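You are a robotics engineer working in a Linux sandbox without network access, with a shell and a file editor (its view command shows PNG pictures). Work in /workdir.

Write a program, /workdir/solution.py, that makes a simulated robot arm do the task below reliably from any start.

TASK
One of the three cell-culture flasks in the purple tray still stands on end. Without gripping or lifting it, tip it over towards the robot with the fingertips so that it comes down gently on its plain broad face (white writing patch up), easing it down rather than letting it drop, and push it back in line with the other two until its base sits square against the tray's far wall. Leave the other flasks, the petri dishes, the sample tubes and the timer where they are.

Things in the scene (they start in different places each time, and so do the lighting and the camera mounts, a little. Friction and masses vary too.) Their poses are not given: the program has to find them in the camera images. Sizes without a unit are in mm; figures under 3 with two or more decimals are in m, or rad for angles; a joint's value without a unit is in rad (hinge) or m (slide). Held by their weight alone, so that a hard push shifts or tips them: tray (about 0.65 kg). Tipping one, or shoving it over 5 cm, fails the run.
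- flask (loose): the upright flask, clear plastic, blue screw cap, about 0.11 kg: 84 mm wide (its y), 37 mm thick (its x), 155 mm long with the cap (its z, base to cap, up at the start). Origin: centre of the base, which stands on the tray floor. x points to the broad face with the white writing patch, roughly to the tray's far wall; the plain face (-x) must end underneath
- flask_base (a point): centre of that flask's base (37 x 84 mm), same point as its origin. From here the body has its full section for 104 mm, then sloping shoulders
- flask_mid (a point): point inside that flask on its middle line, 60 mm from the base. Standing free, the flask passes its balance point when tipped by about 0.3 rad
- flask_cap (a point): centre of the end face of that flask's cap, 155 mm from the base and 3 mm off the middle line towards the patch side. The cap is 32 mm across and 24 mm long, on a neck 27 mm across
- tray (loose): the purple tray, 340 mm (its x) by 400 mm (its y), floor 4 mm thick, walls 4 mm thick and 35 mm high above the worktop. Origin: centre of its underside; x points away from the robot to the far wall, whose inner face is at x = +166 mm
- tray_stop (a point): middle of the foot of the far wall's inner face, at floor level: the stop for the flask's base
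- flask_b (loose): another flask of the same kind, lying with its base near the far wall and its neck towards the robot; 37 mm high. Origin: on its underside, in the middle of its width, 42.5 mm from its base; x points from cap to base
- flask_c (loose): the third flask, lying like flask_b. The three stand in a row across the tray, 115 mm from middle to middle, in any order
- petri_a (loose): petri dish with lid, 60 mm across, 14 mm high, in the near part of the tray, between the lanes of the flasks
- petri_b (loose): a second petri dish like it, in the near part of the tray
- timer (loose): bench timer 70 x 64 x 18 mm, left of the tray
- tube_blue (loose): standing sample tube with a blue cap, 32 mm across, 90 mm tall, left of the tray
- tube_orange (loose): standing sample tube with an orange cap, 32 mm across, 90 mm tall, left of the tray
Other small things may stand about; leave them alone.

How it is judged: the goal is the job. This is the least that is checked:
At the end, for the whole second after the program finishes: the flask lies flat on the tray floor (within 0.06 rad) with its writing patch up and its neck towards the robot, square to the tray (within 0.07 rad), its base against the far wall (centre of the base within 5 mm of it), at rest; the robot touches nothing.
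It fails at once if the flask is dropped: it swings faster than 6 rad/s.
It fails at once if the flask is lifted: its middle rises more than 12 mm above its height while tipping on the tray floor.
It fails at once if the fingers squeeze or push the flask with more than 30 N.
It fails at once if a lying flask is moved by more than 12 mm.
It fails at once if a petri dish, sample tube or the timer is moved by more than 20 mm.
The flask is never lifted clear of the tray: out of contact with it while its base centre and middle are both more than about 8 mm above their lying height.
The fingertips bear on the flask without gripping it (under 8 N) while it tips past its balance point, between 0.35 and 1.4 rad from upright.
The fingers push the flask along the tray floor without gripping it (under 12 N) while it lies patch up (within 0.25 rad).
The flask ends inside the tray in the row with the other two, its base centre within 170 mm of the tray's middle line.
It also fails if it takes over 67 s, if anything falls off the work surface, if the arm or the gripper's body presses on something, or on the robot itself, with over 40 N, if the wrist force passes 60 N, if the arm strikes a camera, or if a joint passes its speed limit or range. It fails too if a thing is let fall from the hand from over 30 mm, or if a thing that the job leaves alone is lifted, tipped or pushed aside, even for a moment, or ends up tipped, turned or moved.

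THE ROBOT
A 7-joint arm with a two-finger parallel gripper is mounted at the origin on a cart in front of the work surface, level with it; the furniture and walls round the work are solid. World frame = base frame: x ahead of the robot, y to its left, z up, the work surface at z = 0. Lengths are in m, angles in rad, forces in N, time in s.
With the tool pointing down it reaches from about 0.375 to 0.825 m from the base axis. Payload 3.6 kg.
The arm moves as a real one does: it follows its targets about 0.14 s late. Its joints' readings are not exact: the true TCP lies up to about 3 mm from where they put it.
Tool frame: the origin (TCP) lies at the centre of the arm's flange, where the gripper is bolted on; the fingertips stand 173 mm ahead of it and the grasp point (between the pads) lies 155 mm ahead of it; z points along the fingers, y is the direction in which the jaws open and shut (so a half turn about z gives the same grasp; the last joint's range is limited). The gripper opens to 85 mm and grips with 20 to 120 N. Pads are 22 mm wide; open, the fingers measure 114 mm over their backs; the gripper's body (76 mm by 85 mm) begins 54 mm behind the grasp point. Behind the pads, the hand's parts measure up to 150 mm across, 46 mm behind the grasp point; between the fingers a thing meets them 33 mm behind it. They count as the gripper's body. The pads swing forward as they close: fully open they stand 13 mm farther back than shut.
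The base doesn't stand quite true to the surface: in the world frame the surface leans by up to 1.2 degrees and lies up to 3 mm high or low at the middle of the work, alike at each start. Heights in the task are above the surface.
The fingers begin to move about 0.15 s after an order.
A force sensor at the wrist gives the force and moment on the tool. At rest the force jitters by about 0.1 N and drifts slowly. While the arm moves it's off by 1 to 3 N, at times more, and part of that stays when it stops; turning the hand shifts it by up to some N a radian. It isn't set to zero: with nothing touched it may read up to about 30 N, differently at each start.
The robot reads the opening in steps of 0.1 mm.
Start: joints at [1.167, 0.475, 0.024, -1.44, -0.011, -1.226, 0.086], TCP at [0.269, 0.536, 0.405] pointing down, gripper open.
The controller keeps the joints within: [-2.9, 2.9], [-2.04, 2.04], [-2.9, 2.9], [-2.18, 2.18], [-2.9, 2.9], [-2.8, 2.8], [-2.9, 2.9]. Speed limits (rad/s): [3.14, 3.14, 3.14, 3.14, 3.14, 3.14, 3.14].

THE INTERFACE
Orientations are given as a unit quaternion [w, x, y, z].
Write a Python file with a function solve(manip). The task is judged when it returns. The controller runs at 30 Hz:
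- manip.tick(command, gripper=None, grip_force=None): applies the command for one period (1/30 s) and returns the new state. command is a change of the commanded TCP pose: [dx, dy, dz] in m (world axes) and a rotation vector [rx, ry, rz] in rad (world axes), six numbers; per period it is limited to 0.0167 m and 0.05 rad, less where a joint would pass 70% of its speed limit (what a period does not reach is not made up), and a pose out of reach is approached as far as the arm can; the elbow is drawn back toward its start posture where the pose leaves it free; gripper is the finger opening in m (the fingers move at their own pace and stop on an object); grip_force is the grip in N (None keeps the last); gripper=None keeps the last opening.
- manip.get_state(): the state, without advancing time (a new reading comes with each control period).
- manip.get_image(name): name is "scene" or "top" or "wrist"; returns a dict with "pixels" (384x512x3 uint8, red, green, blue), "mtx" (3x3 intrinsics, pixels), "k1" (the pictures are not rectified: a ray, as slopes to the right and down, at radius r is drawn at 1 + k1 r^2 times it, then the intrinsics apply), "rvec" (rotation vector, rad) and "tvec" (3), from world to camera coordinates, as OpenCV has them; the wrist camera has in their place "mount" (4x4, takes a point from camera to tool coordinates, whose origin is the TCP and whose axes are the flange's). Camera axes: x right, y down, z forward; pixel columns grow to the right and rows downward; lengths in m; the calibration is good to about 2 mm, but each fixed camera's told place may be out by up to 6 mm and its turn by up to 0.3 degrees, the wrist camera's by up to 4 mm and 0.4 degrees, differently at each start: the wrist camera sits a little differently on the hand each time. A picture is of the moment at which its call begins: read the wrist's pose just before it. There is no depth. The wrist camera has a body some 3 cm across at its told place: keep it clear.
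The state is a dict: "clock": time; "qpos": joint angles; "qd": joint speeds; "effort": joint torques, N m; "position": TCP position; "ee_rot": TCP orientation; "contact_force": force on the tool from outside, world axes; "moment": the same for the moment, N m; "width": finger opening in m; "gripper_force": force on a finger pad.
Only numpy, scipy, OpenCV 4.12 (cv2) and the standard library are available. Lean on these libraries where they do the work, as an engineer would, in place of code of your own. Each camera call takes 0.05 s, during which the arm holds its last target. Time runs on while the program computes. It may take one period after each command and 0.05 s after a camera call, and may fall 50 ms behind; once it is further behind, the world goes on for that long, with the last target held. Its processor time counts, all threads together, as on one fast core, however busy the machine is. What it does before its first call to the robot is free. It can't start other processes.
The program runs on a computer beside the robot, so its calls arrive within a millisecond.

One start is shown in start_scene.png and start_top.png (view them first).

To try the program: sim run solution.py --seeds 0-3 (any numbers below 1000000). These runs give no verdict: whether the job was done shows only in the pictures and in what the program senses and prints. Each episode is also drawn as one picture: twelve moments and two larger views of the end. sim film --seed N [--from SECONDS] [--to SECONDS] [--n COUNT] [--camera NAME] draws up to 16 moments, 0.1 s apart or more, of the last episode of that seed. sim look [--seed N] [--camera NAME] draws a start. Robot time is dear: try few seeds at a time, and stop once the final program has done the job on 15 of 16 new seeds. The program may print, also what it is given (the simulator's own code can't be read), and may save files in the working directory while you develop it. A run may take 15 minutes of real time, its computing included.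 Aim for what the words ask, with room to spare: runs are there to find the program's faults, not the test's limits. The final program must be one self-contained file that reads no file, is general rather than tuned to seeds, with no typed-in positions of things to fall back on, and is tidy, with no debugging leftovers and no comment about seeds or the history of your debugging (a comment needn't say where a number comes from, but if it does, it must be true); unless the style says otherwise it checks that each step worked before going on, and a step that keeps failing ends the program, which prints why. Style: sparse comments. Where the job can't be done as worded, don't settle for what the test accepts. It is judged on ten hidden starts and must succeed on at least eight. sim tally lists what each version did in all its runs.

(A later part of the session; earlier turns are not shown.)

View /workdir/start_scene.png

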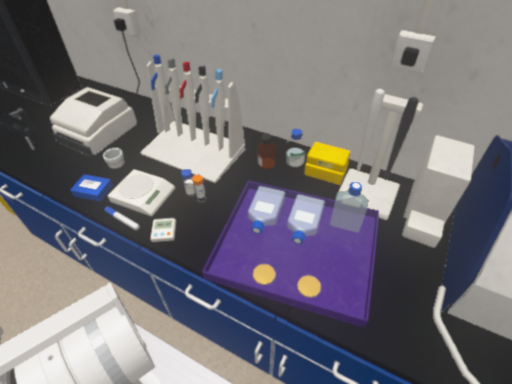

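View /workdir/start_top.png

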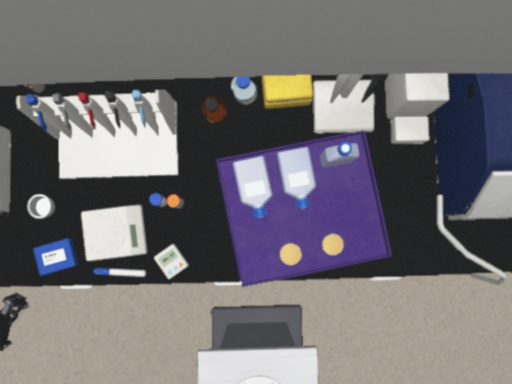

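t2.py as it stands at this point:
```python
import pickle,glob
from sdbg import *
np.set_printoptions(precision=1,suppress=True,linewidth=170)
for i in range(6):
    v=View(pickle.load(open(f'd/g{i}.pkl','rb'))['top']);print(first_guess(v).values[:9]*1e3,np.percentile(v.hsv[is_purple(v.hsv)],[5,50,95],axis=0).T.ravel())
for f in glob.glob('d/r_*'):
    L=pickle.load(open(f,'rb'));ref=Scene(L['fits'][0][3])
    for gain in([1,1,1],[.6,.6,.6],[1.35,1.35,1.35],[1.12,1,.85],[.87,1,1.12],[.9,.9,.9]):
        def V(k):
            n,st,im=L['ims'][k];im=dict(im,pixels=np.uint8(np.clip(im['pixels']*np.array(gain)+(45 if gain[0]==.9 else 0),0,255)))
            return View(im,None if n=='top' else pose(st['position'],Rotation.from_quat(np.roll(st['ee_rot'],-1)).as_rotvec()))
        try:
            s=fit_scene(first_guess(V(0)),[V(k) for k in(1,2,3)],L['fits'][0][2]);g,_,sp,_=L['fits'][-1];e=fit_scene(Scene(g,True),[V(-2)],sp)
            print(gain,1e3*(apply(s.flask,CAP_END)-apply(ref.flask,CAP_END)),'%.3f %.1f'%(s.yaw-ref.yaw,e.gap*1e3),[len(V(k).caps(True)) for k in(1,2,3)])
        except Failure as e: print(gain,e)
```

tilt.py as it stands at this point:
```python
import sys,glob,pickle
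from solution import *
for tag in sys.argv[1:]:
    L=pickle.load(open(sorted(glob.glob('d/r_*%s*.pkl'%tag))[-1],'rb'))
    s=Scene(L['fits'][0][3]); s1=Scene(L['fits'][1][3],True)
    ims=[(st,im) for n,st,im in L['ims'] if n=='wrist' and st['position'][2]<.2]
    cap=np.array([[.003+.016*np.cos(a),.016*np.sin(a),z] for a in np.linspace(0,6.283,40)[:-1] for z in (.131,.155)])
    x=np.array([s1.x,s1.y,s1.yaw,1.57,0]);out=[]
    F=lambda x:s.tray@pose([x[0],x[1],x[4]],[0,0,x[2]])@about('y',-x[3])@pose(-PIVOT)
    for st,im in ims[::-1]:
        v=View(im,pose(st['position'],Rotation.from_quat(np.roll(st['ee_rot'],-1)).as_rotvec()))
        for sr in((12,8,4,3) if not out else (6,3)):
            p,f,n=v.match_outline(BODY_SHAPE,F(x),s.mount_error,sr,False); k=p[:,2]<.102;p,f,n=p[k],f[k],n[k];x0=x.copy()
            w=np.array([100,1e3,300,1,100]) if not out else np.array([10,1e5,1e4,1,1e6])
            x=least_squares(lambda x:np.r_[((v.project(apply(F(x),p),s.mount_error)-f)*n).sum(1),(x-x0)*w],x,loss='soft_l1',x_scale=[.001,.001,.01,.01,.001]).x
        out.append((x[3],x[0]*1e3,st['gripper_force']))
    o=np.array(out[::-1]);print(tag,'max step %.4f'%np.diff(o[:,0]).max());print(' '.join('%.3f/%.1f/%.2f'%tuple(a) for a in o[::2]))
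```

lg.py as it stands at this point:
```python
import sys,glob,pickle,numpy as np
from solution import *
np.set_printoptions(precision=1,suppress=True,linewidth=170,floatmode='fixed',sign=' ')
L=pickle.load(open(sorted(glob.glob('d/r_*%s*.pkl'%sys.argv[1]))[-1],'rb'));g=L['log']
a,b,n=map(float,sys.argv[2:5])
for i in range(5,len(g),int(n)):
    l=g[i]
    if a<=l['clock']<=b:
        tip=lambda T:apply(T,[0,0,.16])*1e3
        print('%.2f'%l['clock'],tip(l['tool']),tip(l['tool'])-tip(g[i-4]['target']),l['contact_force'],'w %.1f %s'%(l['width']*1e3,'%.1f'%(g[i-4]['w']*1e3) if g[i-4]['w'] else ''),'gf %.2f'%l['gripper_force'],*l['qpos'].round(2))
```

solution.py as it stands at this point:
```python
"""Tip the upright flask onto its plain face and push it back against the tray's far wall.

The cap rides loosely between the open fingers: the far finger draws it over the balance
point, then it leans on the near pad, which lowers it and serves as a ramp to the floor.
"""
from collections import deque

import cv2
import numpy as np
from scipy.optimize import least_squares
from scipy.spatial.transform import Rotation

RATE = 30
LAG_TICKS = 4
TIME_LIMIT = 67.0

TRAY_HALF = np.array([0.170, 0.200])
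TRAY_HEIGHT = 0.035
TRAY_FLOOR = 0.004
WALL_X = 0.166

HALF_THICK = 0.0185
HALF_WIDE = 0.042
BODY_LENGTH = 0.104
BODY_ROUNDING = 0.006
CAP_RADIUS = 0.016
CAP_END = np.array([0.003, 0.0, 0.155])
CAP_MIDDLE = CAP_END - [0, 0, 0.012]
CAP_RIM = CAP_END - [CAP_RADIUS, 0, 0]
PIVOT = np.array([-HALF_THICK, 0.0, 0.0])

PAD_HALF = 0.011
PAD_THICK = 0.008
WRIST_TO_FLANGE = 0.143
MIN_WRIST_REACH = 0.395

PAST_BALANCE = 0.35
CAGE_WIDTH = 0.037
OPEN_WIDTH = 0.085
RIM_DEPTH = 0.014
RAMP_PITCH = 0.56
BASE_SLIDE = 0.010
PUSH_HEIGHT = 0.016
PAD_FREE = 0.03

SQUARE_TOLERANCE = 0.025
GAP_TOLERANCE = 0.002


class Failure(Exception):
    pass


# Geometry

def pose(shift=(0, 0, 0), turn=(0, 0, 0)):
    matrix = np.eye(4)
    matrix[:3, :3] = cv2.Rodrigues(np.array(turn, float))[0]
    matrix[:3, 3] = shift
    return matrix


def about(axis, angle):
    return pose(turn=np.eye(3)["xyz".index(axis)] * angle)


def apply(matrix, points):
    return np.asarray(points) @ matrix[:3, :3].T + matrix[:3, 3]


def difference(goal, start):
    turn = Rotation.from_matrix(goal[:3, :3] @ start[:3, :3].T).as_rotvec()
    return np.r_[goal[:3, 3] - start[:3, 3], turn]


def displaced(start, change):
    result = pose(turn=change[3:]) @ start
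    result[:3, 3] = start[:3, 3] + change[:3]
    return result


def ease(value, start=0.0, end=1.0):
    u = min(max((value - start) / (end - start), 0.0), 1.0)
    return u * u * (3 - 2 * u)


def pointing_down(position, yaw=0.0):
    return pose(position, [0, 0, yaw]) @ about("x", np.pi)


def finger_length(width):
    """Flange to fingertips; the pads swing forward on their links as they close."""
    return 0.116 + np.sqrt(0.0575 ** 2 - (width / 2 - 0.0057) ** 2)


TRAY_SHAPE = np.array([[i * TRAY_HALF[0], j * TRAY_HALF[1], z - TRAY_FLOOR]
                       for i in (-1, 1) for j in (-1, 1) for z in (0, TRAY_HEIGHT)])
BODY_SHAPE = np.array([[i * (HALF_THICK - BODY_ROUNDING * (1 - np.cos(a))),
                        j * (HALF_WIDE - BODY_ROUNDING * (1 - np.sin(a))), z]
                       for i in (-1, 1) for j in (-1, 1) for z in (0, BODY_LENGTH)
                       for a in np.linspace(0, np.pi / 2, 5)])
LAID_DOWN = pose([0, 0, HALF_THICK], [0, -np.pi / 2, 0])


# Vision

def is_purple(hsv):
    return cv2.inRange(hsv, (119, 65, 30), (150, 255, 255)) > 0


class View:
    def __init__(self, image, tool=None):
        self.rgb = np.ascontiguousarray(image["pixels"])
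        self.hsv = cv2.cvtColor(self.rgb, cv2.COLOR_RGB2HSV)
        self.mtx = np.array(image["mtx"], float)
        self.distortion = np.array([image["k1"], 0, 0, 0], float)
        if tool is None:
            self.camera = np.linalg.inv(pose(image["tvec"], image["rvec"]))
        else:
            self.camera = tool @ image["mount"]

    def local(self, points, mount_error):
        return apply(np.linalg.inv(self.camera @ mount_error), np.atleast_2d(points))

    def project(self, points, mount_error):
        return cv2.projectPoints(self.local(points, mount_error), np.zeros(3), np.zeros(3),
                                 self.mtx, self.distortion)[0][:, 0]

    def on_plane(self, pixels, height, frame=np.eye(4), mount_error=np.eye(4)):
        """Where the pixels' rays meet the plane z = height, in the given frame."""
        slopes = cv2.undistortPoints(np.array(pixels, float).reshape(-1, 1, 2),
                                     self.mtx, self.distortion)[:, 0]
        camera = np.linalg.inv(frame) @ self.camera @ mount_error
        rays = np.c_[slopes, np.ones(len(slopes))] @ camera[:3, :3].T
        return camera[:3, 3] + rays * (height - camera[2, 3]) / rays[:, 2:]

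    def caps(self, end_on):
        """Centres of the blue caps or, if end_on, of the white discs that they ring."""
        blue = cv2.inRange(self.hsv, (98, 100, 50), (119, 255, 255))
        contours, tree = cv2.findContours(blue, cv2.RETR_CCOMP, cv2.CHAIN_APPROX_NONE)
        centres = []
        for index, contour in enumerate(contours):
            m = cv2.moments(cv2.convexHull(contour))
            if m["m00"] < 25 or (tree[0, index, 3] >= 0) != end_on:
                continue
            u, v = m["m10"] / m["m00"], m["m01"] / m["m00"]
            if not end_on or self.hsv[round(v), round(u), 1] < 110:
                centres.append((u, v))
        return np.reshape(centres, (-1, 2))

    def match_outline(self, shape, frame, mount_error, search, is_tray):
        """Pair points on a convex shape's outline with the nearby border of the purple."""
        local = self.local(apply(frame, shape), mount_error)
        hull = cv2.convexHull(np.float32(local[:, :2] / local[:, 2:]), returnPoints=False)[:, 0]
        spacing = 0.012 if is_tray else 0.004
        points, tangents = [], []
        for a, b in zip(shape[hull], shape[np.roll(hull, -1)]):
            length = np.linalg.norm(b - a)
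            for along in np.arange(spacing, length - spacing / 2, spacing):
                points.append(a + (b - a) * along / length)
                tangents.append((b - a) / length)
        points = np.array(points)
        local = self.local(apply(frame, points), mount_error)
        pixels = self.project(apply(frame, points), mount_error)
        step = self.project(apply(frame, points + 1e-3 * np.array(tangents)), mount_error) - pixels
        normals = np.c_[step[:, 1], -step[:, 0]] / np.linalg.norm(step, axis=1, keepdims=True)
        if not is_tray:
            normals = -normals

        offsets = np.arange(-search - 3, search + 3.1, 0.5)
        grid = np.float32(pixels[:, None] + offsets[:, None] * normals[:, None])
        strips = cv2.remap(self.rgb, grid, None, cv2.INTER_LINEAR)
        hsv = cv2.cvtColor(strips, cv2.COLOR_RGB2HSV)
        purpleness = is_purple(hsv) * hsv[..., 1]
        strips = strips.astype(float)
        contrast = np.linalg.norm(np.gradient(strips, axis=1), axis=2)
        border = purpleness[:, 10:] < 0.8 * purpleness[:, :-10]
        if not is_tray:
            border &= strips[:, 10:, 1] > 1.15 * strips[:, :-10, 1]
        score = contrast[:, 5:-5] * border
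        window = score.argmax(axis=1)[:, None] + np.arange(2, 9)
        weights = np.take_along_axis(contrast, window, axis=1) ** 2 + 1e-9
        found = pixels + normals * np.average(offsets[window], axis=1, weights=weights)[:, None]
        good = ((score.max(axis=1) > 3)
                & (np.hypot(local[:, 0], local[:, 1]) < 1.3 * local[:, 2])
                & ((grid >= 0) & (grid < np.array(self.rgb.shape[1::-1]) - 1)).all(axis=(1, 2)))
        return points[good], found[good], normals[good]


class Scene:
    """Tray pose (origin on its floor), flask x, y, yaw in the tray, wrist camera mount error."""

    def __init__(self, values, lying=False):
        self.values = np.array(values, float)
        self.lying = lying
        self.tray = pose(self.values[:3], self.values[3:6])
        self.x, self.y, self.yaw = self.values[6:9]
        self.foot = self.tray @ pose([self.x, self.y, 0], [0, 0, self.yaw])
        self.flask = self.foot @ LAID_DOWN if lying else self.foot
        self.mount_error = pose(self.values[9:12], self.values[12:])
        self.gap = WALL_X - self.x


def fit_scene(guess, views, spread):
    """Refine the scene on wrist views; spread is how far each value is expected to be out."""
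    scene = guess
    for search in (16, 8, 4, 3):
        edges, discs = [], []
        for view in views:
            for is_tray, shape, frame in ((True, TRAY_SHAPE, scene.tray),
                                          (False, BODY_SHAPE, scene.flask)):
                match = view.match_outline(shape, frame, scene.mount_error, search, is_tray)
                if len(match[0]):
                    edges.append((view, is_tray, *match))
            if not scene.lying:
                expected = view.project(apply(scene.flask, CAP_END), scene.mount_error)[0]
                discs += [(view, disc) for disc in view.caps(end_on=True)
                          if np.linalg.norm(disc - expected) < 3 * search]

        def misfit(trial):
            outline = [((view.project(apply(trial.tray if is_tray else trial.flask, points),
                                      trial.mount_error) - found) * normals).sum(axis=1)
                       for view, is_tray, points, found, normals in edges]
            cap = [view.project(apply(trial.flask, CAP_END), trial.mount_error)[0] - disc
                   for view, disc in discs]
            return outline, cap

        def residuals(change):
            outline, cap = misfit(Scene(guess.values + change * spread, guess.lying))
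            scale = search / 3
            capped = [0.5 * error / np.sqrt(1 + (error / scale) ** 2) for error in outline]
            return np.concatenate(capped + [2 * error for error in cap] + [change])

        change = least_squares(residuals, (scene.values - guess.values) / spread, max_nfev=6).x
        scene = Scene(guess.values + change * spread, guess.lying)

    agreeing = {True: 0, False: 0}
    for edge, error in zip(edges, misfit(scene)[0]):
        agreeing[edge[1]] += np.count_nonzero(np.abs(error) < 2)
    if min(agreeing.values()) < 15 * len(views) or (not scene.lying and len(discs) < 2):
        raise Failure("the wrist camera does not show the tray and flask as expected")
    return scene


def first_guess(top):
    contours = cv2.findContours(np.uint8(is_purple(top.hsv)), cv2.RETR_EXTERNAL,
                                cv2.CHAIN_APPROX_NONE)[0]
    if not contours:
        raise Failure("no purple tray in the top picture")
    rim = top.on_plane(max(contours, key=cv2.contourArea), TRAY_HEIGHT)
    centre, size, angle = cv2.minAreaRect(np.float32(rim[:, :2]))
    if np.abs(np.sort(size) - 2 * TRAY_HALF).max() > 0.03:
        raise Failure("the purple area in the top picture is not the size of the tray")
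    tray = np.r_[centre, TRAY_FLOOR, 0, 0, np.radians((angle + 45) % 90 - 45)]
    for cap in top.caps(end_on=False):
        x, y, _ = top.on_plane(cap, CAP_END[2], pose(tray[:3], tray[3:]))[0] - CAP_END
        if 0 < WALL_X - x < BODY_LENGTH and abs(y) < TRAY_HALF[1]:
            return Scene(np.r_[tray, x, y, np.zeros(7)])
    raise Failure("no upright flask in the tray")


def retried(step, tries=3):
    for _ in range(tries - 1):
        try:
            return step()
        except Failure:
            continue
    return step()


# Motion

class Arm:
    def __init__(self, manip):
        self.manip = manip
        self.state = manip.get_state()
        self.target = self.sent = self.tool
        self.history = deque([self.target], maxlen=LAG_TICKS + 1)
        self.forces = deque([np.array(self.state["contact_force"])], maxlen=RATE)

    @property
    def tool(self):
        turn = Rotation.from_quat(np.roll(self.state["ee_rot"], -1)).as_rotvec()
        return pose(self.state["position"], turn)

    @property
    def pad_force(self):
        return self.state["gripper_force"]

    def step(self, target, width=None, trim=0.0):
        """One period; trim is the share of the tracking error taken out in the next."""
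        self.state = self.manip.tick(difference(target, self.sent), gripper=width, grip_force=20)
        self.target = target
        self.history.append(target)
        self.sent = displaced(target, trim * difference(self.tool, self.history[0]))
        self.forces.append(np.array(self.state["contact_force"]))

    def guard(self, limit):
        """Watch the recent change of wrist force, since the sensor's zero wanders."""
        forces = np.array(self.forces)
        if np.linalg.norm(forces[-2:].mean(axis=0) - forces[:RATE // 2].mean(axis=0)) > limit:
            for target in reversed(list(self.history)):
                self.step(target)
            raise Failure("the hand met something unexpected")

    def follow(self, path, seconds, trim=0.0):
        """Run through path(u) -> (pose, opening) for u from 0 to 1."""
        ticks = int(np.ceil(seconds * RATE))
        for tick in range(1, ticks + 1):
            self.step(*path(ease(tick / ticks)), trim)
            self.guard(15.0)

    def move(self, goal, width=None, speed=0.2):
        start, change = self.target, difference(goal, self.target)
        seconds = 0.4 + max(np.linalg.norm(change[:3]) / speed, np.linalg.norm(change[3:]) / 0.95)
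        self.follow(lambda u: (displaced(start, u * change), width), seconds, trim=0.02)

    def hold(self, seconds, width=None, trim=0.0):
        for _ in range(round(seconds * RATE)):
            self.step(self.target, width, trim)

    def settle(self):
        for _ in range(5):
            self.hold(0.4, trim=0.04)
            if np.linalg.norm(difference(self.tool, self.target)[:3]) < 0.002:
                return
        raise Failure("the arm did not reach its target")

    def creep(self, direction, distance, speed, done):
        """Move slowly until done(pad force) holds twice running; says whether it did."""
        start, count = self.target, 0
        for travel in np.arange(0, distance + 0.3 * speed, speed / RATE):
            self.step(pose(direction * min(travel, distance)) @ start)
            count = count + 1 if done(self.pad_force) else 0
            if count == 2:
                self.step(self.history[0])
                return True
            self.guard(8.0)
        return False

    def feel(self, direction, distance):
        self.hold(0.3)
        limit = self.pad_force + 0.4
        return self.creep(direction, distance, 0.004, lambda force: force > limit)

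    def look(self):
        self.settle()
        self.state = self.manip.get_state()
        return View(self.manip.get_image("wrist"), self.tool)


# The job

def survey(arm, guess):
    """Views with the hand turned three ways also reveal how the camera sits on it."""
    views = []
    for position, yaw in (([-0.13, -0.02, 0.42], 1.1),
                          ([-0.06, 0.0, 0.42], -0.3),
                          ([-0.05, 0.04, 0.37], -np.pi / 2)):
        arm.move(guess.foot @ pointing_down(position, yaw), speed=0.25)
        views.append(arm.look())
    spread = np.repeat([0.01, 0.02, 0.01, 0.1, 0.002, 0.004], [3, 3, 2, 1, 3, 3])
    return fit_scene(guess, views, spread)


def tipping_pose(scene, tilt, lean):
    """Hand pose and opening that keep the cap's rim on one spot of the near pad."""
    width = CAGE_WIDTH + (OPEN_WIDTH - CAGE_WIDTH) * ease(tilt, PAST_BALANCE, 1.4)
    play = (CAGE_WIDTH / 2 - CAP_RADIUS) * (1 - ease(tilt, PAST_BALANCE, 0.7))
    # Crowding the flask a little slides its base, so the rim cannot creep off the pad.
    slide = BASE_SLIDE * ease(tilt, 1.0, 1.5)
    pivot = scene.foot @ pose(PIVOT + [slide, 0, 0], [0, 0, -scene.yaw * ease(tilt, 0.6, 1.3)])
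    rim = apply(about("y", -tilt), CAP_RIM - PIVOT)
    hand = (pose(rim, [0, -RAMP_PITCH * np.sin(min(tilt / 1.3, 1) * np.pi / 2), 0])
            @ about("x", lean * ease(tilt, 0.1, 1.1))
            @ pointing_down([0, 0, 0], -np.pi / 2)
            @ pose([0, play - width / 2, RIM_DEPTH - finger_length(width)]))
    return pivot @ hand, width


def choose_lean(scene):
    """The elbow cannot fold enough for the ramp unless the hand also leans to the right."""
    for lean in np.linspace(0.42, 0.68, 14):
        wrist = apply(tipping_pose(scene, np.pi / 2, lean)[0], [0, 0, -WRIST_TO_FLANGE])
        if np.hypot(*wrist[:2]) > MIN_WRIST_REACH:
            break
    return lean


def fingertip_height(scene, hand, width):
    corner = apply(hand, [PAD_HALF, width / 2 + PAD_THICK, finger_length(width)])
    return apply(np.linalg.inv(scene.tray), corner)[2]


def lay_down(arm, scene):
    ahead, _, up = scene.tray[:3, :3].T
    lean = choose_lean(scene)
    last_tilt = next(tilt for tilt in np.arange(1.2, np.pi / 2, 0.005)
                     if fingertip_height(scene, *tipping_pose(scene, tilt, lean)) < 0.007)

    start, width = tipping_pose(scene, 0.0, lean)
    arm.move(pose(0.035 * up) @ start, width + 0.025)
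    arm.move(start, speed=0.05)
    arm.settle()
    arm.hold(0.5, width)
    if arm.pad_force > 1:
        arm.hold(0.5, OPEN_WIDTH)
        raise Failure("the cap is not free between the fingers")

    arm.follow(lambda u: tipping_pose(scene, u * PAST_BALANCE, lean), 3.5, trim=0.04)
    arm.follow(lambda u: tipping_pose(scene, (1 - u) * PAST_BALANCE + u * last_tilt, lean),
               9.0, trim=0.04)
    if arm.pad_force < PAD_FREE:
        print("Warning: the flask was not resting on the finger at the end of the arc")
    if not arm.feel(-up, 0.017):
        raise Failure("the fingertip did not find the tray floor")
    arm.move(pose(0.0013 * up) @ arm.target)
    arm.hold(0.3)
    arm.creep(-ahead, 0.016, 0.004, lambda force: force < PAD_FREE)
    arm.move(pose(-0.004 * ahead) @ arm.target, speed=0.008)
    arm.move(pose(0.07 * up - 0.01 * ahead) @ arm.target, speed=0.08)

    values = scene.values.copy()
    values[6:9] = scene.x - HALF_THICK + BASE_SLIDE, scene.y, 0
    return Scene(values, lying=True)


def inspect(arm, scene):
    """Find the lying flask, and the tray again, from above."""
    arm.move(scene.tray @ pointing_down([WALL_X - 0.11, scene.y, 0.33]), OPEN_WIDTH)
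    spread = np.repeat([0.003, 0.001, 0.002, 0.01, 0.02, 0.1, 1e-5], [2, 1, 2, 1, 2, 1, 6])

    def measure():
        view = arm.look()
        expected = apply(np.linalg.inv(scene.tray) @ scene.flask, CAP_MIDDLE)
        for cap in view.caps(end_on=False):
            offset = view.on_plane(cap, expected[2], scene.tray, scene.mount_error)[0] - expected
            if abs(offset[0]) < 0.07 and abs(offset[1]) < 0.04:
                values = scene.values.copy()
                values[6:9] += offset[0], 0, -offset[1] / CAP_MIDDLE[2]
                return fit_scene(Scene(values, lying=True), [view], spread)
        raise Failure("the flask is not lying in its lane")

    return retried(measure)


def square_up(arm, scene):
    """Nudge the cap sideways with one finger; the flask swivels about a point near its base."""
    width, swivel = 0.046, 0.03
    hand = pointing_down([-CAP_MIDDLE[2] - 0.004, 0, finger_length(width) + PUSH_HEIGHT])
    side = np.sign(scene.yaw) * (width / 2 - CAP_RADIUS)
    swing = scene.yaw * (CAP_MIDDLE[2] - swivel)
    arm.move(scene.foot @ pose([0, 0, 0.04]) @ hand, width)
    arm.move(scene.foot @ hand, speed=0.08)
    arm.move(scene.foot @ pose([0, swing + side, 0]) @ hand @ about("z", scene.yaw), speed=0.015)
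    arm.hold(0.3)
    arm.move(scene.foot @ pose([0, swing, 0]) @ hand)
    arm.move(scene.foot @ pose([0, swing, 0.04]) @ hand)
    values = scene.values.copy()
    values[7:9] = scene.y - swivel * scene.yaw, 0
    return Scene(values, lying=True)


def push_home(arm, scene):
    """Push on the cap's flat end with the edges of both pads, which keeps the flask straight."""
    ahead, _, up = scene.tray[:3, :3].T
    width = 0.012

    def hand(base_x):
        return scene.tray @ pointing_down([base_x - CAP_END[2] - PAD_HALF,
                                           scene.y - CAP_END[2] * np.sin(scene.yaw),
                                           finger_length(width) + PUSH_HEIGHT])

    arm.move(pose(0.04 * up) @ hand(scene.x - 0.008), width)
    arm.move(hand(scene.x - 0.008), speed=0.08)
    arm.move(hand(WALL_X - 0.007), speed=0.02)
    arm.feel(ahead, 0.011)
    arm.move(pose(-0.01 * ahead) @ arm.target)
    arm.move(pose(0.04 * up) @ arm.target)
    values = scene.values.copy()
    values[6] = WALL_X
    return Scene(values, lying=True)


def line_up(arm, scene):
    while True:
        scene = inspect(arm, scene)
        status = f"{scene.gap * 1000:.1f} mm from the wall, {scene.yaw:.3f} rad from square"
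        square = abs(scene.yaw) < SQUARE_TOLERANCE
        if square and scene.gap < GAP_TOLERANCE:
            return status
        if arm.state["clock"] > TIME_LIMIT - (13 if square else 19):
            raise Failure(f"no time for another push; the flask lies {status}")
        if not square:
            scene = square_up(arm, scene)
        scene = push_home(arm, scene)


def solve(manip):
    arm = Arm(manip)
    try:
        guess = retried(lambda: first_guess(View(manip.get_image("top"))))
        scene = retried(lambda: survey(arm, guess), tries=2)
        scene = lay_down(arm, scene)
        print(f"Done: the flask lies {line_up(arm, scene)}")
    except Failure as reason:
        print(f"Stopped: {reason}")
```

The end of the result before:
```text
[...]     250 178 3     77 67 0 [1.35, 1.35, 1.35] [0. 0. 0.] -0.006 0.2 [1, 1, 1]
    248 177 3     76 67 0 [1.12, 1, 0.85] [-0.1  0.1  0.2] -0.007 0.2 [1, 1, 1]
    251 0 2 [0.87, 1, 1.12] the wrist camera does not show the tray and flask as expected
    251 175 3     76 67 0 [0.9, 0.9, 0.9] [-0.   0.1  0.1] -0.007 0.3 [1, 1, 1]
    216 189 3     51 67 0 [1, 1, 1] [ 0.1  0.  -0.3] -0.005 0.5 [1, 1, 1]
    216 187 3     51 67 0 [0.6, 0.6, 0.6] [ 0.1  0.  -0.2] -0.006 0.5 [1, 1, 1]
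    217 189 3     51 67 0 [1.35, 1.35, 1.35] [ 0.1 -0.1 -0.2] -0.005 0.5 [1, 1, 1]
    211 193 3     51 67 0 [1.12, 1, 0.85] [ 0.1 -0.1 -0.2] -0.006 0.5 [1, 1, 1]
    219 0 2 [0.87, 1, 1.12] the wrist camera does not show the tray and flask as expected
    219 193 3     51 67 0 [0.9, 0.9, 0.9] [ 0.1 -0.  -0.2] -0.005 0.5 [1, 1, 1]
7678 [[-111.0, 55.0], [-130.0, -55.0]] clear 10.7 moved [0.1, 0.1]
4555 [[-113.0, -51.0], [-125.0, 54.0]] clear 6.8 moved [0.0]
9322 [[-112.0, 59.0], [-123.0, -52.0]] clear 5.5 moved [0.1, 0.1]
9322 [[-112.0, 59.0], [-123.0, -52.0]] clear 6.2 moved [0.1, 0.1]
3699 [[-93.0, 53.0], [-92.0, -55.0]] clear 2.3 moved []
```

```bash
cd /workdir; sed -i 's/(98, 100, 50), (119,/(96, 100, 50), (115,/; s/BASE_SLIDE = 0.010/BASE_SLIDE = 0.020/; s/ease(tilt, 1.0, 1.5)/ease(tilt, 1.08, 1.48)/; s/pose(0.07 \* up - 0.01 \* ahead)/pose(0.07 * up - 0.005 * ahead)/' solution.py
sed 's/^    if min(agreeing/    print("   ",*map(int,agreeing.values()),len(discs),end=" ")\n&/' solution.py > sdbg.py; python3 t2.py | grep -E '^\[|0.87|not|no '
cat > t3.py <<'E'
from solution import *
def clr(T,w,d):
    fl=finger_length(w);prof=np.array([[.011,.008,0],[.011,.0145,.018],[.0135,.03,.046],[.0135,.033,.052]])
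    pr=np.vstack([np.linspace(a,b,8) for a,b in zip(prof,prof[1:])]+[[.0195,.012,.04]])
    P=apply(T,[[i*x,j*(w/2+y),fl-z] for x,y,z in pr for i in(-1,0,1) for j in(-1,1)])
    return 1e3*np.hypot(np.maximum(np.linalg.norm(P[:,:2]-d,axis=1)-.03,0),np.maximum(P[:,2]-.014,0)).min()
for x in(.110,.118):
  for lean in(.42,.55,.62,.68):
    s=Scene([0,0,0,0,0,0,x,0,0]+[0]*6)
    t=next(t for t in np.arange(1.2,1.57,.005) if fingertip_height(s,*tipping_pose(s,t,lean))<.007);T,w=tipping_pose(s,t,lean)
    h=fingertip_height(s,T,w);print(x,lean,'%.2f'%t,[round(clr(pose([-r,0,.0007-h])@T,w,[-.09,-.054]),1) for r in(0,.009,.013,.02)],'cam z',apply(T,[.08,0,.0315])[2].round(3))
E
python3 t3.py
```

```text
[ 517.1 -161.5    4.     0.     0.  -175.8  117.9  119.5    0. ] [129. 130. 130. 102. 128. 136.  91. 129. 133.]
[506.5 -58.8   4.    0.    0.  162.  115.4  -0.2   0. ] [130. 131. 132. 101. 124. 133.  93. 133. 138.]
[ 507.9 -156.4    4.     0.     0.  -145.5  114.8  116.5    0. ] [129. 130. 131. 102. 130. 138.  93. 131. 137.]
[ 499.8 -172.4    4.     0.     0.    33.1  115.4 -112.     0. ] [129. 130. 130. 102. 130. 139.  98. 137. 140.]
[ 518.5 -122.8    4.     0.     0.  -153.5  118.6    0.4    0. ] [128. 129. 130. 105. 132. 141.  89. 134. 137.]
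[519.  -85.3   4.    0.    0.  -79.6 112.1 117.8   0. ] [128. 129. 129. 108. 134. 143.  86. 136. 139.]
    229 199 3     51 67 0 [0.87, 1, 1.12] [ 0. -0. -0.] -0.000 0.6 [3, 1, 1]
    218 197 3     51 67 0 [0.87, 1, 1.12] [-0.   0.  -0.1] 0.000 0.5 [4, 1, 1]
    239 179 3     74 67 0 [0.87, 1, 1.12] [ 0.1  0.  -0. ] 0.013 0.3 [1, 1, 1]
    250 175 3     76 67 0 [0.87, 1, 1.12] [-0.   0.1  0.2] -0.007 0.3 [5, 1, 4]
    218 193 3     51 67 0 [0.87, 1, 1.12] [-0.  -0.1 -0. ] -0.004 0.5 [5, 1, 1]
0.11 0.42 1.44 [np.float64(8.7), np.float64(7.1), np.float64(6.8), np.float64(6.3)] cam z 0.109
0.11 0.55 1.44 [np.float64(6.0), np.float64(4.6), np.float64(4.2), np.float64(3.9)] cam z 0.096
0.11 0.62 1.44 [np.float64(4.4), np.float64(3.1), np.float64(2.7), np.float64(2.7)] cam z 0.088
0.11 0.68 1.44 [np.float64(3.0), np.float64(1.9), np.float64(1.4), np.float64(1.4)] cam z 0.081
0.118 0.42 1.44 [np.float64(10.5), np.float64(8.5), np.float64(7.8), np.float64(6.8)] cam z 0.109
0.118 0.55 1.44 [np.float64(7.6), np.float64(5.8), np.float64(5.4), np.float64(4.2)] cam z 0.096
0.118 0.62 1.44 [np.float64(5.9), np.float64(4.2), np.float64(4.1), np.float64(2.8)] cam z 0.088
0.118 0.68 1.44 [np.float64(4.5), np.float64(2.8), np.float64(2.7), np.float64(1.5)] cam z 0.081
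```

```bash
cd /workdir; sed -i 's/np.linspace(0.42, 0.68, 14)/np.linspace(0.42, 0.60, 10)/; s/MIN_WRIST_REACH = 0.395/MIN_WRIST_REACH = 0.40/' solution.py; python3 path.py | cut -c1-62 | head -10
(sed 's/np.linspace(0.42, 0.60, 10)/[0.36]/' solution.py; echo "SNAP=True"; cat wrap.txt) > dev_lim.py; sim run dev_lim.py --seeds 5 | tee out.txt; python3 tilt.py $(grep -oP 'log \K\S+' out.txt); python3 lg.py 9322 14.5 26 8
```

```text
0.49 -0.05 0.115 -0.2 lean 0.6 q4 -2.20@13 q6 -0.40 dq 0.40 wr
0.49 -0.05 0.115 0 lean 0.6 q4 -2.17@13 q6 -0.50 dq 0.33 wrist
0.49 -0.05 0.115 0.2 lean 0.6 q4 -2.12@13 q6 -0.59 dq 0.28 wri
0.51 -0.05 0.115 -0.2 lean 0.6 q4 -2.15@13 q6 -0.41 dq 0.38 wr
0.51 -0.05 0.115 0 lean 0.6 q4 -2.12@13 q6 -0.52 dq 0.32 wrist
0.51 -0.05 0.115 0.2 lean 0.56 q4 -2.09@13 q6 -0.60 dq 0.26 wr
0.49 -0.15 0.115 -0.2 lean 0.6 q4 -2.12@13 q6 -0.52 dq 0.32 wr
0.49 -0.15 0.115 0 lean 0.56 q4 -2.09@13 q6 -0.60 dq 0.26 wris
0.49 -0.15 0.115 0.2 lean 0.46 q4 -2.10@13 q6 -0.64 dq 0.22 wr
0.49 -0.12 0 -0.2 lean 0.52 q4 -2.09@13 q6 -0.57 dq 0.26 wrist
seed 5: ran (51.51 s, 0.19 s of it while the program computed)
  peaks (forces smoothed over 0.04 s; joint_speed as a share of its limit): {'wrist_N': 4.82, 'joint_speed': 0.34}
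  printed:
    t9.5 fit(0.94s) tray [519.7, -88.1, -0.1, -8.3, 13.0, -75.2] gap 54.7 y 117.5 yaw -0.046 mount [-0.6, 3.3, 0.9, -2.0, -0.6, 0.8] lean 0.36
    t25.2-27.0 creep True pad0 0.24 travel 6.5 q4 -2.11
    t27.7-33.3 creep True pad0 0.19 travel 8.5 q4 -2.12
    arc: max pad 0.26, max err [2.5 3.5 2.4] min pad last 6s 0.09
    t39.9 fit(0.18s) tray [519.5, -88.4, -0.4, -8.5, 13.2, -76.4] gap 55.2 y 118.0 yaw -0.001
    t45.6-47.5 creep True pad0 0.41 travel 6.9 q4 -1.83
    t50.2 fit(0.27s) tray [519.4, -88.3, -0.6, -8.7, 13.5, -76.3] gap 0.4 y 115.8 yaw -0.003
    Done: the flask lies 0.4 mm from the wall, -0.003 rad from square
    log 219818788_9322 q4min -2.18 max pad force 1.98
seed 5 drawn, picture: /workdir/pics/film_14_5.png
1 run
219818788_9322 max step 0.0048
1.493/115.1/0.20 1.492/115.1/0.20 1.492/115.1/0.17 1.493/115.1/0.17 1.494/115.2/0.23 1.494/115.3/0.24 1.498/115.3/0.18 1.506/115.3/0.18 1.510/115.3/0.18 1.514/115.3/0.18 1.516/115.2/0.18 1.519/115.3/0.18 1.522/115.3/0.18 1.524/115.3/0.18 1.526/115.3/0.18 1.529/115.3/0.18 1.532/115.3/0.18 1.534/115.3/0.18 1.537/115.3/0.18 1.539/115.3/0.18 1.542/115.3/0.18 1.544/115.3/0.18 1.547/115.2/0.19 1.549/115.2/0.19 1.552/115.3/0.19 1.554/115.3/0.19 1.557/115.2/0.19 1.559/115.2/0.19 1.562/115.2/0.19 1.565/115.3/0.19 1.567/115.3/0.19 1.569/115.3/0.13 1.569/115.3/0.01 1.569/115.3/0.00 1.569/115.3/0.00 1.569/115.3/0.00 1.569/115.3/0.00 1.569/115.3/0.00 1.569/115.2/0.00 1.569/115.3/0.00 1.569/115.4/0.00 1.569/115.3/0.00 1.569/115.3/0.00 1.569/115.3/0.00 1.569/115.4/0.00 1.569/115.4/0.00 1.569/115.3/0.00 1.569/115.3/0.00
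14.68 [ 608.6   26.0  150.4] [ 0.2 -0.1  0.0] [  3.7 -17.0  -2.5] w 37.0 37.0 gf 0.02 0.17 0.52 -0.06 -1.66 0.0 -0.82 1.81
14.94 [ 603.1   26.8  149.6] [ 0.1  0.1 -0.0] [  3.4 -16.9  -2.8] w 37.0 37.0 gf 0.01 0.17 0.5 -0.06 -1.7 0.01 -0.78 1.81
15.21 [ 598.4   27.4  148.8] [ 0.1  0.1 -0.0] [  3.1 -17.0  -2.8] w 37.0 37.0 gf 0.00 0.17 0.48 -0.06 -1.73 0.02 -0.74 1.8
15.47 [ 594.7   27.9  148.0] [ 0.1  0.2 -0.0] [  3.1 -16.9  -2.6] w 37.0 37.0 gf 0.00 0.17 0.47 -0.06 -1.75 0.02 -0.71 1.79
15.74 [ 592.3   28.5  147.5] [ 0.0  0.5 -0.0] [  3.4 -17.0  -3.0] w 37.0 37.0 gf 0.02 0.17 0.46 -0.06 -1.77 0.03 -0.69 1.79
16.01 [ 591.4   28.6  147.2] [ 0.0  0.5 -0.0] [  3.5 -16.9  -2.7] w 37.0 37.0 gf 0.02 0.17 0.46 -0.06 -1.78 0.03 -0.68 1.78
16.27 [ 591.0   28.3  147.1] [-0.0  0.1 -0.0] [  3.6 -17.2  -2.8] w 37.0 37.0 gf 0.02 0.17 0.46 -0.06 -1.78 0.03 -0.68 1.78
16.54 [ 589.8   28.1  146.8] [-0.0 -0.3 -0.0] [  3.7 -17.1  -2.6] w 37.0 37.0 gf 0.02 0.17 0.46 -0.06 -1.79 0.04 -0.67 1.78
16.81 [ 587.9   28.0  146.4] [-0.0 -0.5  0.0] [  3.0 -17.4  -2.1] w 37.1 37.1 gf 0.02 0.17 0.45 -0.06 -1.8 0.04 -0.65 1.77
17.07 [ 585.3   27.8  145.7] [-0.1 -1.1  0.1] [  3.6 -17.2  -2.6] w 37.3 37.2 gf 0.03 0.17 0.44 -0.06 -1.82 0.05 -0.63 1.76
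17.34 [ 582.4   29.2  144.6] [-0.0 -0.1 -0.0] [  3.3 -17.0  -2.2] w 37.5 37.5 gf 0.04 0.17 0.43 -0.06 -1.84 0.07 -0.61 1.75
17.61 [ 579.0   29.9  143.4] [ 0.0  0.2 -0.0] [  3.0 -17.1  -2.8] w 38.1 38.0 gf 0.04 0.16 0.42 -0.05 -1.86 0.08 -0.58 1.73
17.88 [ 575.3   30.4  141.9] [ 0.0  0.2 -0.0] [  3.3 -17.6  -3.0] w 38.7 38.8 gf 0.05 0.15 0.41 -0.04 -1.89 0.1 -0.54 1.7
18.14 [ 571.5   30.9  140.2] [ 0.0  0.2 -0.0] [  3.2 -17.3  -2.3] w 39.8 39.8 gf 0.06 0.13 0.4 -0.03 -1.91 0.13 -0.51 1.67
18.41 [ 567.5   31.4  138.1] [ 0.0  0.1 -0.0] [  2.9 -17.2  -2.4] w 41.2 41.2 gf 0.07 0.11 0.39 -0.02 -1.94 0.16 -0.47 1.63
18.68 [ 563.4   31.9  135.7] [ 0.0  0.1 -0.0] [  2.8 -17.1  -2.7] w 42.9 43.0 gf 0.08 0.08 0.37 0.01 -1.97 0.2 -0.43 1.58
18.94 [ 559.2   32.5  133.0] [ 0.0  0.1 -0.0] [  3.2 -17.0  -2.9] w 45.0 45.1 gf 0.09 0.04 0.36 0.04 -2.0 0.25 -0.39 1.52
19.21 [ 555.0   33.0  129.9] [ 0.0  0.0 -0.0] [  2.7 -17.2  -2.9] w 47.4 47.5 gf 0.10 -0.0 0.35 0.08 -2.03 0.3 -0.35 1.45
19.48 [ 550.8   33.5  126.3] [ 0.0  0.0 -0.0] [  3.0 -17.3  -2.8] w 50.1 50.2 gf 0.10 -0.06 0.34 0.14 -2.06 0.37 -0.32 1.37
19.74 [ 546.6   33.9  122.4] [ 0.0 -0.0  0.0] [  2.9 -17.4  -2.9] w 53.1 53.2 gf 0.11 -0.13 0.34 0.2 -2.09 0.45 -0.28 1.27
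20.01 [ 542.6   33.7  118.1] [-0.0 -0.6 -0.0] [  2.5 -18.0  -3.0] w 56.2 56.3 gf 0.12 -0.21 0.33 0.27 -2.12 0.53 -0.26 1.16
20.27 [ 539.0   32.5  114.0] [ 0.0 -2.2  0.6] [  2.7 -17.4  -3.4] w 59.5 59.6 gf 0.12 -0.29 0.33 0.33 -2.14 0.63 -0.23 1.03
20.54 [ 536.2   33.2  110.9] [ 0.6 -1.8  2.4] [  2.8 -17.7  -2.8] w 62.8 63.0 gf 0.12 -0.35 0.33 0.39 -2.16 0.74 -0.22 0.88
20.81 [ 532.9   33.8  104.9] [ 0.4 -1.4  1.7] [  1.7 -17.8  -3.1] w 66.2 66.3 gf 0.21 -0.4 0.35 0.41 -2.17 0.87 -0.22 0.72
21.07 [ 530.3   34.8   98.8] [ 0.6 -0.6  1.1] [  2.5 -18.3  -3.1] w 69.3 69.4 gf 0.16 -0.42 0.36 0.41 -2.17 1.01 -0.22 0.55
21.34 [ 527.9   33.0   92.4] [ 0.8 -2.4  0.5] [  3.0 -17.5  -2.1] w 72.4 72.4 gf 0.24 -0.42 0.38 0.38 -2.18 1.14 -0.23 0.39
21.61 [ 525.3   33.0   86.2] [ 0.4 -2.5  0.1] [  2.1 -18.0  -3.0] w 75.1 75.2 gf 0.15 -0.4 0.4 0.33 -2.18 1.26 -0.26 0.24
21.88 [ 523.2   33.9   79.7] [-0.8 -1.6 -0.5] [  2.6 -17.6  -3.4] w 77.5 77.6 gf 0.17 -0.38 0.42 0.28 -2.18 1.36 -0.28 0.12
22.14 [ 521.8   34.7   73.0] [-2.5 -0.6 -1.3] [  2.1 -17.7  -3.3] w 79.7 79.7 gf 0.23 -0.36 0.44 0.24 -2.18 1.43 -0.29 0.03
22.41 [ 524.7   37.7   67.1] [-0.6  2.6 -1.3] [  2.4 -17.8  -2.9] w 81.3 81.4 gf 0.24 -0.34 0.46 0.21 -2.17 1.49 -0.31 -0.04
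22.68 [ 526.8   38.1   61.6] [ 0.1  3.2 -1.2] [  2.2 -17.5  -3.2] w 82.8 82.7 gf 0.24 -0.32 0.48 0.18 -2.16 1.54 -0.33 -0.09
22.94 [ 528.4   37.2   56.7] [ 0.2  2.5 -0.8] [  1.9 -17.9  -4.0] w 83.7 83.7 gf 0.24 -0.29 0.5 0.14 -2.15 1.58 -0.35 -0.13
23.21 [ 529.6   36.3   52.1] [ 0.2  1.8 -0.5] [  2.0 -17.7  -3.3] w 84.4 84.4 gf 0.25 -0.26 0.51 0.1 -2.15 1.61 -0.37 -0.17
23.48 [ 530.6   37.7   47.9] [ 0.2  3.3 -0.2] [  1.8 -17.6  -3.1] w 84.8 84.8 gf 0.24 -0.23 0.53 0.06 -2.14 1.64 -0.39 -0.19
23.74 [ 531.1   34.3   44.0] [ 0.1  0.1 -0.2] [  1.9 -17.9  -3.7] w 84.9 85.0 gf 0.24 -0.21 0.54 0.02 -2.14 1.66 -0.41 -0.21
24.01 [ 531.4   34.2   40.9] [ 0.1 -0.0 -0.1] [  1.8 -18.0  -3.3] w 85.0 85.0 gf 0.24 -0.19 0.55 -0.02 -2.13 1.68 -0.42 -0.23
24.27 [ 531.5   34.2   38.3] [ 0.0  0.1 -0.1] [  1.9 -18.1  -3.4] w 85.0 85.0 gf 0.24 -0.16 0.56 -0.05 -2.13 1.69 -0.44 -0.24
24.54 [ 531.6   34.1   36.5] [ 0.0  0.0 -0.1] [  2.2 -17.8  -3.5] w 85.0 85.0 gf 0.24 -0.14 0.57 -0.08 -2.12 1.7 -0.46 -0.25
24.81 [ 531.5   34.1   35.5] [ 0.0  0.0 -0.0] [  2.4 -18.0  -3.4] w 85.0 85.0 gf 0.24 -0.12 0.58 -0.1 -2.12 1.71 -0.47 -0.25
25.07 [ 531.5   34.0   35.2] [ 0.0 -0.0 -0.0] [  2.4 -17.9  -3.6] w 85.0  gf 0.24 -0.11 0.58 -0.12 -2.12 1.71 -0.48 -0.25
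25.34 [ 531.5   34.0   35.1] [ 0.0 -0.0 -0.1] [  2.2 -17.9  -3.6] w 85.0  gf 0.24 -0.09 0.59 -0.14 -2.12 1.71 -0.49 -0.24
25.61 [ 531.5   34.0   34.1] [ 0.0 -0.0 -0.1] [  2.2 -17.6  -3.5] w 85.0  gf 0.24 -0.08 0.59 -0.15 -2.11 1.72 -0.5 -0.25
25.88 [ 531.5   34.0   33.1] [ 0.0 -0.0 -0.1] [  2.3 -17.9  -3.2] w 85.0  gf 0.24 -0.07 0.6 -0.17 -2.11 1.72 -0.51 -0.25
```

```bash
cd /workdir; python3 - <<'E'
s=open('solution.py').read()
def r(a,b,n=1):
    global s
    assert s.count(a)==n,a
    s=s.replace(a,b)
a=s.index("    if arm.pad_force < PAD_FREE:\n");b=s.index("def inspect(")
s=s[:a]+'''    if arm.pad_force < PAD_FREE:
        print("Warning: the flask left the finger early and may have dropped")


def set_down(arm, scene):
    """Bring the pad's tip to the floor, then withdraw it so that the cap slides down it."""
    ahead, _, up = scene.tray[:3, :3].T
    if not arm.feel(-up, 0.017):
        raise Failure("the fingertip did not find the tray floor")
    ramp = pose(0.0013 * up) @ arm.target
    arm.move(ramp)
    arm.hold(0.3)
    if arm.creep(-ahead, 0.016, 0.004, lambda force: force < PAD_FREE):
        travel = difference(ramp, arm.tool)[:3] @ ahead
        print(f"The pad bore the cap for {travel * 1000:.1f} mm of its withdrawal")
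    else:
        print("Warning: the flask was not felt to leave the pad")
    arm.move(pose(-0.004 * ahead) @ arm.target, speed=0.008)
    arm.move(pose(0.07 * up - 0.005 * ahead) @ arm.target, speed=0.08)
    return scene.lying_at(scene.x - HALF_THICK + BASE_SLIDE, scene.y)


'''+s[b:]
r("def lay_down(arm, scene):\n    ahead, _, up = scene.tray[:3, :3].T\n","def tip_over(arm, scene):\n")
r("pose(0.035 * up) @ start","pose([0, 0, 0.035]) @ start")
r("        scene = lay_down(arm, scene)\n","        tip_over(arm, scene)\n        scene = set_down(arm, scene)\n")
r("        self.gap = WALL_X - self.x\n","""        self.gap = WALL_X - self.x

    def lying_at(self, x, y, yaw=0.0):
        return Scene(np.r_[self.values[:6], x, y, yaw, self.values[9:]], lying=True)
""")
r("""                values = scene.values.copy()
                values[6:9] += offset[0], 0, -offset[1] / CAP_MIDDLE[2]
                return fit_scene(Scene(values, lying=True), [view], spread)
""","""                guess = scene.lying_at(scene.x + offset[0], scene.y, -offset[1] / CAP_MIDDLE[2])
                return fit_scene(guess, [view], spread)
""")
r("""    values = scene.values.copy()
    values[7:9] = scene.y - swivel * scene.yaw, 0
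    return Scene(values, lying=True)
""","    return scene.lying_at(scene.x, scene.y - swivel * scene.yaw)\n")
r("""    values = scene.values.copy()
    values[6] = WALL_X
    return Scene(values, lying=True)
""","    return scene.lying_at(WALL_X, scene.y)\n")
open('solution.py','w').write(s)
E
sed -n '/^# Motion/,$p' solution.py; md5sum solution.py; sim run solution.py --seeds 100-103
```

```text
# Motion

class Arm:
    def __init__(self, manip):
        self.manip = manip
        self.state = manip.get_state()
        self.target = self.sent = self.tool
        self.history = deque([self.target], maxlen=LAG_TICKS + 1)
        self.forces = deque([np.array(self.state["contact_force"])], maxlen=RATE)

    @property
    def tool(self):
        turn = Rotation.from_quat(np.roll(self.state["ee_rot"], -1)).as_rotvec()
        return pose(self.state["position"], turn)

    @property
    def pad_force(self):
        return self.state["gripper_force"]

    def step(self, target, width=None, trim=0.0):
        """One period; trim is the share of the tracking error taken out in the next."""
        self.state = self.manip.tick(difference(target, self.sent), gripper=width, grip_force=20)
        self.target = target
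        self.history.append(target)
        self.sent = displaced(target, trim * difference(self.tool, self.history[0]))
        self.forces.append(np.array(self.state["contact_force"]))

    def guard(self, limit):
        """Watch the recent change of wrist force, since the sensor's zero wanders."""
        forces = np.array(self.forces)
        if np.linalg.norm(forces[-2:].mean(axis=0) - forces[:RATE // 2].mean(axis=0)) > limit:
            for target in reversed(list(self.history)):
                self.step(target)
            raise Failure("the hand met something unexpected")

    def follow(self, path, seconds, trim=0.0):
        """Run through path(u) -> (pose, opening) for u from 0 to 1."""
        ticks = int(np.ceil(seconds * RATE))
        for tick in range(1, ticks + 1):
            self.step(*path(ease(tick / ticks)), trim)
            self.guard(15.0)

    def move(self, goal, width=None, speed=0.2):
        start, change = self.target, difference(goal, self.target)
        seconds = 0.4 + max(np.linalg.norm(change[:3]) / speed, np.linalg.norm(change[3:]) / 0.95)
        self.follow(lambda u: (displaced(start, u * change), width), seconds, trim=0.02)

    def hold(self, seconds, width=None, trim=0.0):
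        for _ in range(round(seconds * RATE)):
            self.step(self.target, width, trim)

    def settle(self):
        for _ in range(5):
            self.hold(0.4, trim=0.04)
            if np.linalg.norm(difference(self.tool, self.target)[:3]) < 0.002:
                return
        raise Failure("the arm did not reach its target")

    def creep(self, direction, distance, speed, done):
        """Move slowly until done(pad force) holds twice running; says whether it did."""
        start, count = self.target, 0
        for travel in np.arange(0, distance + 0.3 * speed, speed / RATE):
            self.step(pose(direction * min(travel, distance)) @ start)
            count = count + 1 if done(self.pad_force) else 0
            if count == 2:
                self.step(self.history[0])
                return True
            self.guard(8.0)
        return False

    def feel(self, direction, distance):
        self.hold(0.3)
        limit = self.pad_force + 0.4
        return self.creep(direction, distance, 0.004, lambda force: force > limit)

    def look(self):
        self.settle()
        self.state = self.manip.get_state()
        return View(self.manip.get_image("wrist"), self.tool)


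# The job

def survey(arm, guess):
    """Views with the hand turned three ways also reveal how the camera sits on it."""
    views = []
    for position, yaw in (([-0.13, -0.02, 0.42], 1.1),
                          ([-0.06, 0.0, 0.42], -0.3),
                          ([-0.05, 0.04, 0.37], -np.pi / 2)):
        arm.move(guess.foot @ pointing_down(position, yaw), speed=0.25)
        views.append(arm.look())
    spread = np.repeat([0.01, 0.02, 0.01, 0.1, 0.002, 0.004], [3, 3, 2, 1, 3, 3])
    return fit_scene(guess, views, spread)


def tipping_pose(scene, tilt, lean):
    """Hand pose and opening that keep the cap's rim on one spot of the near pad."""
    width = CAGE_WIDTH + (OPEN_WIDTH - CAGE_WIDTH) * ease(tilt, PAST_BALANCE, 1.4)
    play = (CAGE_WIDTH / 2 - CAP_RADIUS) * (1 - ease(tilt, PAST_BALANCE, 0.7))
    # Crowding the flask a little slides its base, so the rim cannot creep off the pad.
    slide = BASE_SLIDE * ease(tilt, 1.08, 1.48)
    pivot = scene.foot @ pose(PIVOT + [slide, 0, 0], [0, 0, -scene.yaw * ease(tilt, 0.6, 1.3)])
    rim = apply(about("y", -tilt), CAP_RIM - PIVOT)
    hand = (pose(rim, [0, -RAMP_PITCH * np.sin(min(tilt / 1.3, 1) * np.pi / 2), 0])
            @ about("x", lean * ease(tilt, 0.1, 1.1))
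            @ pointing_down([0, 0, 0], -np.pi / 2)
            @ pose([0, play - width / 2, RIM_DEPTH - finger_length(width)]))
    return pivot @ hand, width


def choose_lean(scene):
    """The elbow cannot fold enough for the ramp unless the hand also leans to the right."""
    for lean in np.linspace(0.42, 0.60, 10):
        wrist = apply(tipping_pose(scene, np.pi / 2, lean)[0], [0, 0, -WRIST_TO_FLANGE])
        if np.hypot(*wrist[:2]) > MIN_WRIST_REACH:
            break
    return lean


def fingertip_height(scene, hand, width):
    corner = apply(hand, [PAD_HALF, width / 2 + PAD_THICK, finger_length(width)])
    return apply(np.linalg.inv(scene.tray), corner)[2]


def tip_over(arm, scene):
    lean = choose_lean(scene)
    last_tilt = next(tilt for tilt in np.arange(1.2, np.pi / 2, 0.005)
                     if fingertip_height(scene, *tipping_pose(scene, tilt, lean)) < 0.007)

    start, width = tipping_pose(scene, 0.0, lean)
    arm.move(pose([0, 0, 0.035]) @ start, width + 0.025)
    arm.move(start, speed=0.05)
    arm.settle()
    arm.hold(0.5, width)
    if arm.pad_force > 1:
        arm.hold(0.5, OPEN_WIDTH)
        raise Failure("the cap is not free between the fingers")

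    arm.follow(lambda u: tipping_pose(scene, u * PAST_BALANCE, lean), 3.5, trim=0.04)
    arm.follow(lambda u: tipping_pose(scene, (1 - u) * PAST_BALANCE + u * last_tilt, lean),
               9.0, trim=0.04)
    if arm.pad_force < PAD_FREE:
        print("Warning: the flask left the finger early and may have dropped")


def set_down(arm, scene):
    """Bring the pad's tip to the floor, then withdraw it so that the cap slides down it."""
    ahead, _, up = scene.tray[:3, :3].T
    if not arm.feel(-up, 0.017):
        raise Failure("the fingertip did not find the tray floor")
    ramp = pose(0.0013 * up) @ arm.target
    arm.move(ramp)
    arm.hold(0.3)
    if arm.creep(-ahead, 0.016, 0.004, lambda force: force < PAD_FREE):
        travel = difference(ramp, arm.tool)[:3] @ ahead
        print(f"The pad bore the cap for {travel * 1000:.1f} mm of its withdrawal")
    else:
        print("Warning: the flask was not felt to leave the pad")
    arm.move(pose(-0.004 * ahead) @ arm.target, speed=0.008)
    arm.move(pose(0.07 * up - 0.005 * ahead) @ arm.target, speed=0.08)
    return scene.lying_at(scene.x - HALF_THICK + BASE_SLIDE, scene.y)


def inspect(arm, scene):
    """Find the lying flask, and the tray again, from above."""
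    arm.move(scene.tray @ pointing_down([WALL_X - 0.11, scene.y, 0.33]), OPEN_WIDTH)
    spread = np.repeat([0.003, 0.001, 0.002, 0.01, 0.02, 0.1, 1e-5], [2, 1, 2, 1, 2, 1, 6])

    def measure():
        view = arm.look()
        expected = apply(np.linalg.inv(scene.tray) @ scene.flask, CAP_MIDDLE)
        for cap in view.caps(end_on=False):
            offset = view.on_plane(cap, expected[2], scene.tray, scene.mount_error)[0] - expected
            if abs(offset[0]) < 0.07 and abs(offset[1]) < 0.04:
                guess = scene.lying_at(scene.x + offset[0], scene.y, -offset[1] / CAP_MIDDLE[2])
                return fit_scene(guess, [view], spread)
        raise Failure("the flask is not lying in its lane")

    return retried(measure)


def square_up(arm, scene):
    """Nudge the cap sideways with one finger; the flask swivels about a point near its base."""
    width, swivel = 0.046, 0.03
    hand = pointing_down([-CAP_MIDDLE[2] - 0.004, 0, finger_length(width) + PUSH_HEIGHT])
    side = np.sign(scene.yaw) * (width / 2 - CAP_RADIUS)
    swing = scene.yaw * (CAP_MIDDLE[2] - swivel)
    arm.move(scene.foot @ pose([0, 0, 0.04]) @ hand, width)
    arm.move(scene.foot @ hand, speed=0.08)
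    arm.move(scene.foot @ pose([0, swing + side, 0]) @ hand @ about("z", scene.yaw), speed=0.015)
    arm.hold(0.3)
    arm.move(scene.foot @ pose([0, swing, 0]) @ hand)
    arm.move(scene.foot @ pose([0, swing, 0.04]) @ hand)
    return scene.lying_at(scene.x, scene.y - swivel * scene.yaw)


def push_home(arm, scene):
    """Push on the cap's flat end with the edges of both pads, which keeps the flask straight."""
    ahead, _, up = scene.tray[:3, :3].T
    width = 0.012

    def hand(base_x):
        return scene.tray @ pointing_down([base_x - CAP_END[2] - PAD_HALF,
                                           scene.y - CAP_END[2] * np.sin(scene.yaw),
                                           finger_length(width) + PUSH_HEIGHT])

    arm.move(pose(0.04 * up) @ hand(scene.x - 0.008), width)
    arm.move(hand(scene.x - 0.008), speed=0.08)
    arm.move(hand(WALL_X - 0.007), speed=0.02)
    arm.feel(ahead, 0.011)
    arm.move(pose(-0.01 * ahead) @ arm.target)
    arm.move(pose(0.04 * up) @ arm.target)
    return scene.lying_at(WALL_X, scene.y)


def line_up(arm, scene):
    while True:
        scene = inspect(arm, scene)
        status = f"{scene.gap * 1000:.1f} mm from the wall, {scene.yaw:.3f} rad from square"
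        square = abs(scene.yaw) < SQUARE_TOLERANCE
        if square and scene.gap < GAP_TOLERANCE:
            return status
        if arm.state["clock"] > TIME_LIMIT - (13 if square else 19):
            raise Failure(f"no time for another push; the flask lies {status}")
        if not square:
            scene = square_up(arm, scene)
        scene = push_home(arm, scene)


def solve(manip):
    arm = Arm(manip)
    try:
        guess = retried(lambda: first_guess(View(manip.get_image("top"))))
        scene = retried(lambda: survey(arm, guess), tries=2)
        tip_over(arm, scene)
        scene = set_down(arm, scene)
        print(f"Done: the flask lies {line_up(arm, scene)}")
    except Failure as reason:
        print(f"Stopped: {reason}")
411cbb0e5b49637c85792f791123dc26  solution.py
seed 100: ran (46.96 s, 0.12 s of it while the program computed)
  peaks (forces smoothed over 0.04 s; joint_speed as a share of its limit): {'wrist_N': 3.91, 'joint_speed': 0.34}
  printed:
    The pad bore the cap for 8.1 mm of its withdrawal
    Done: the flask lies 0.6 mm from the wall, -0.004 rad from square
seed 101: ran (47.68 s, 0.12 s of it while the program computed)
  peaks (forces smoothed over 0.04 s; joint_speed as a share of its limit): {'wrist_N': 3.0, 'joint_speed': 0.35}
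  printed:
    The pad bore the cap for 7.9 mm of its withdrawal
    Done: the flask lies 0.6 mm from the wall, 0.003 rad from square
seed 102: ran (45.22 s, 0.12 s of it while the program computed)
  peaks (forces smoothed over 0.04 s; joint_speed as a share of its limit): {'wrist_N': 4.35, 'joint_speed': 0.34}
  printed:
    The pad bore the cap for 9.7 mm of its withdrawal
    Done: the flask lies 0.4 mm from the wall, 0.000 rad from square
seed 103: ran (48.48 s, 0.15 s of it while the program computed)
  peaks (forces smoothed over 0.04 s; joint_speed as a share of its limit): {'wrist_N': 3.29, 'joint_speed': 0.35}
  printed:
    The pad bore the cap for 8.6 mm of its withdrawal
    Done: the flask lies 0.5 mm from the wall, -0.002 rad from square
seed 100 drawn, picture: /workdir/pics/film_18_100.png
seed 101 drawn, picture: /workdir/pics/film_18_101.png
seed 102 drawn, picture: /workdir/pics/film_18_102.png
seed 103 drawn, picture: /workdir/pics/film_18_103.png
4 run
```

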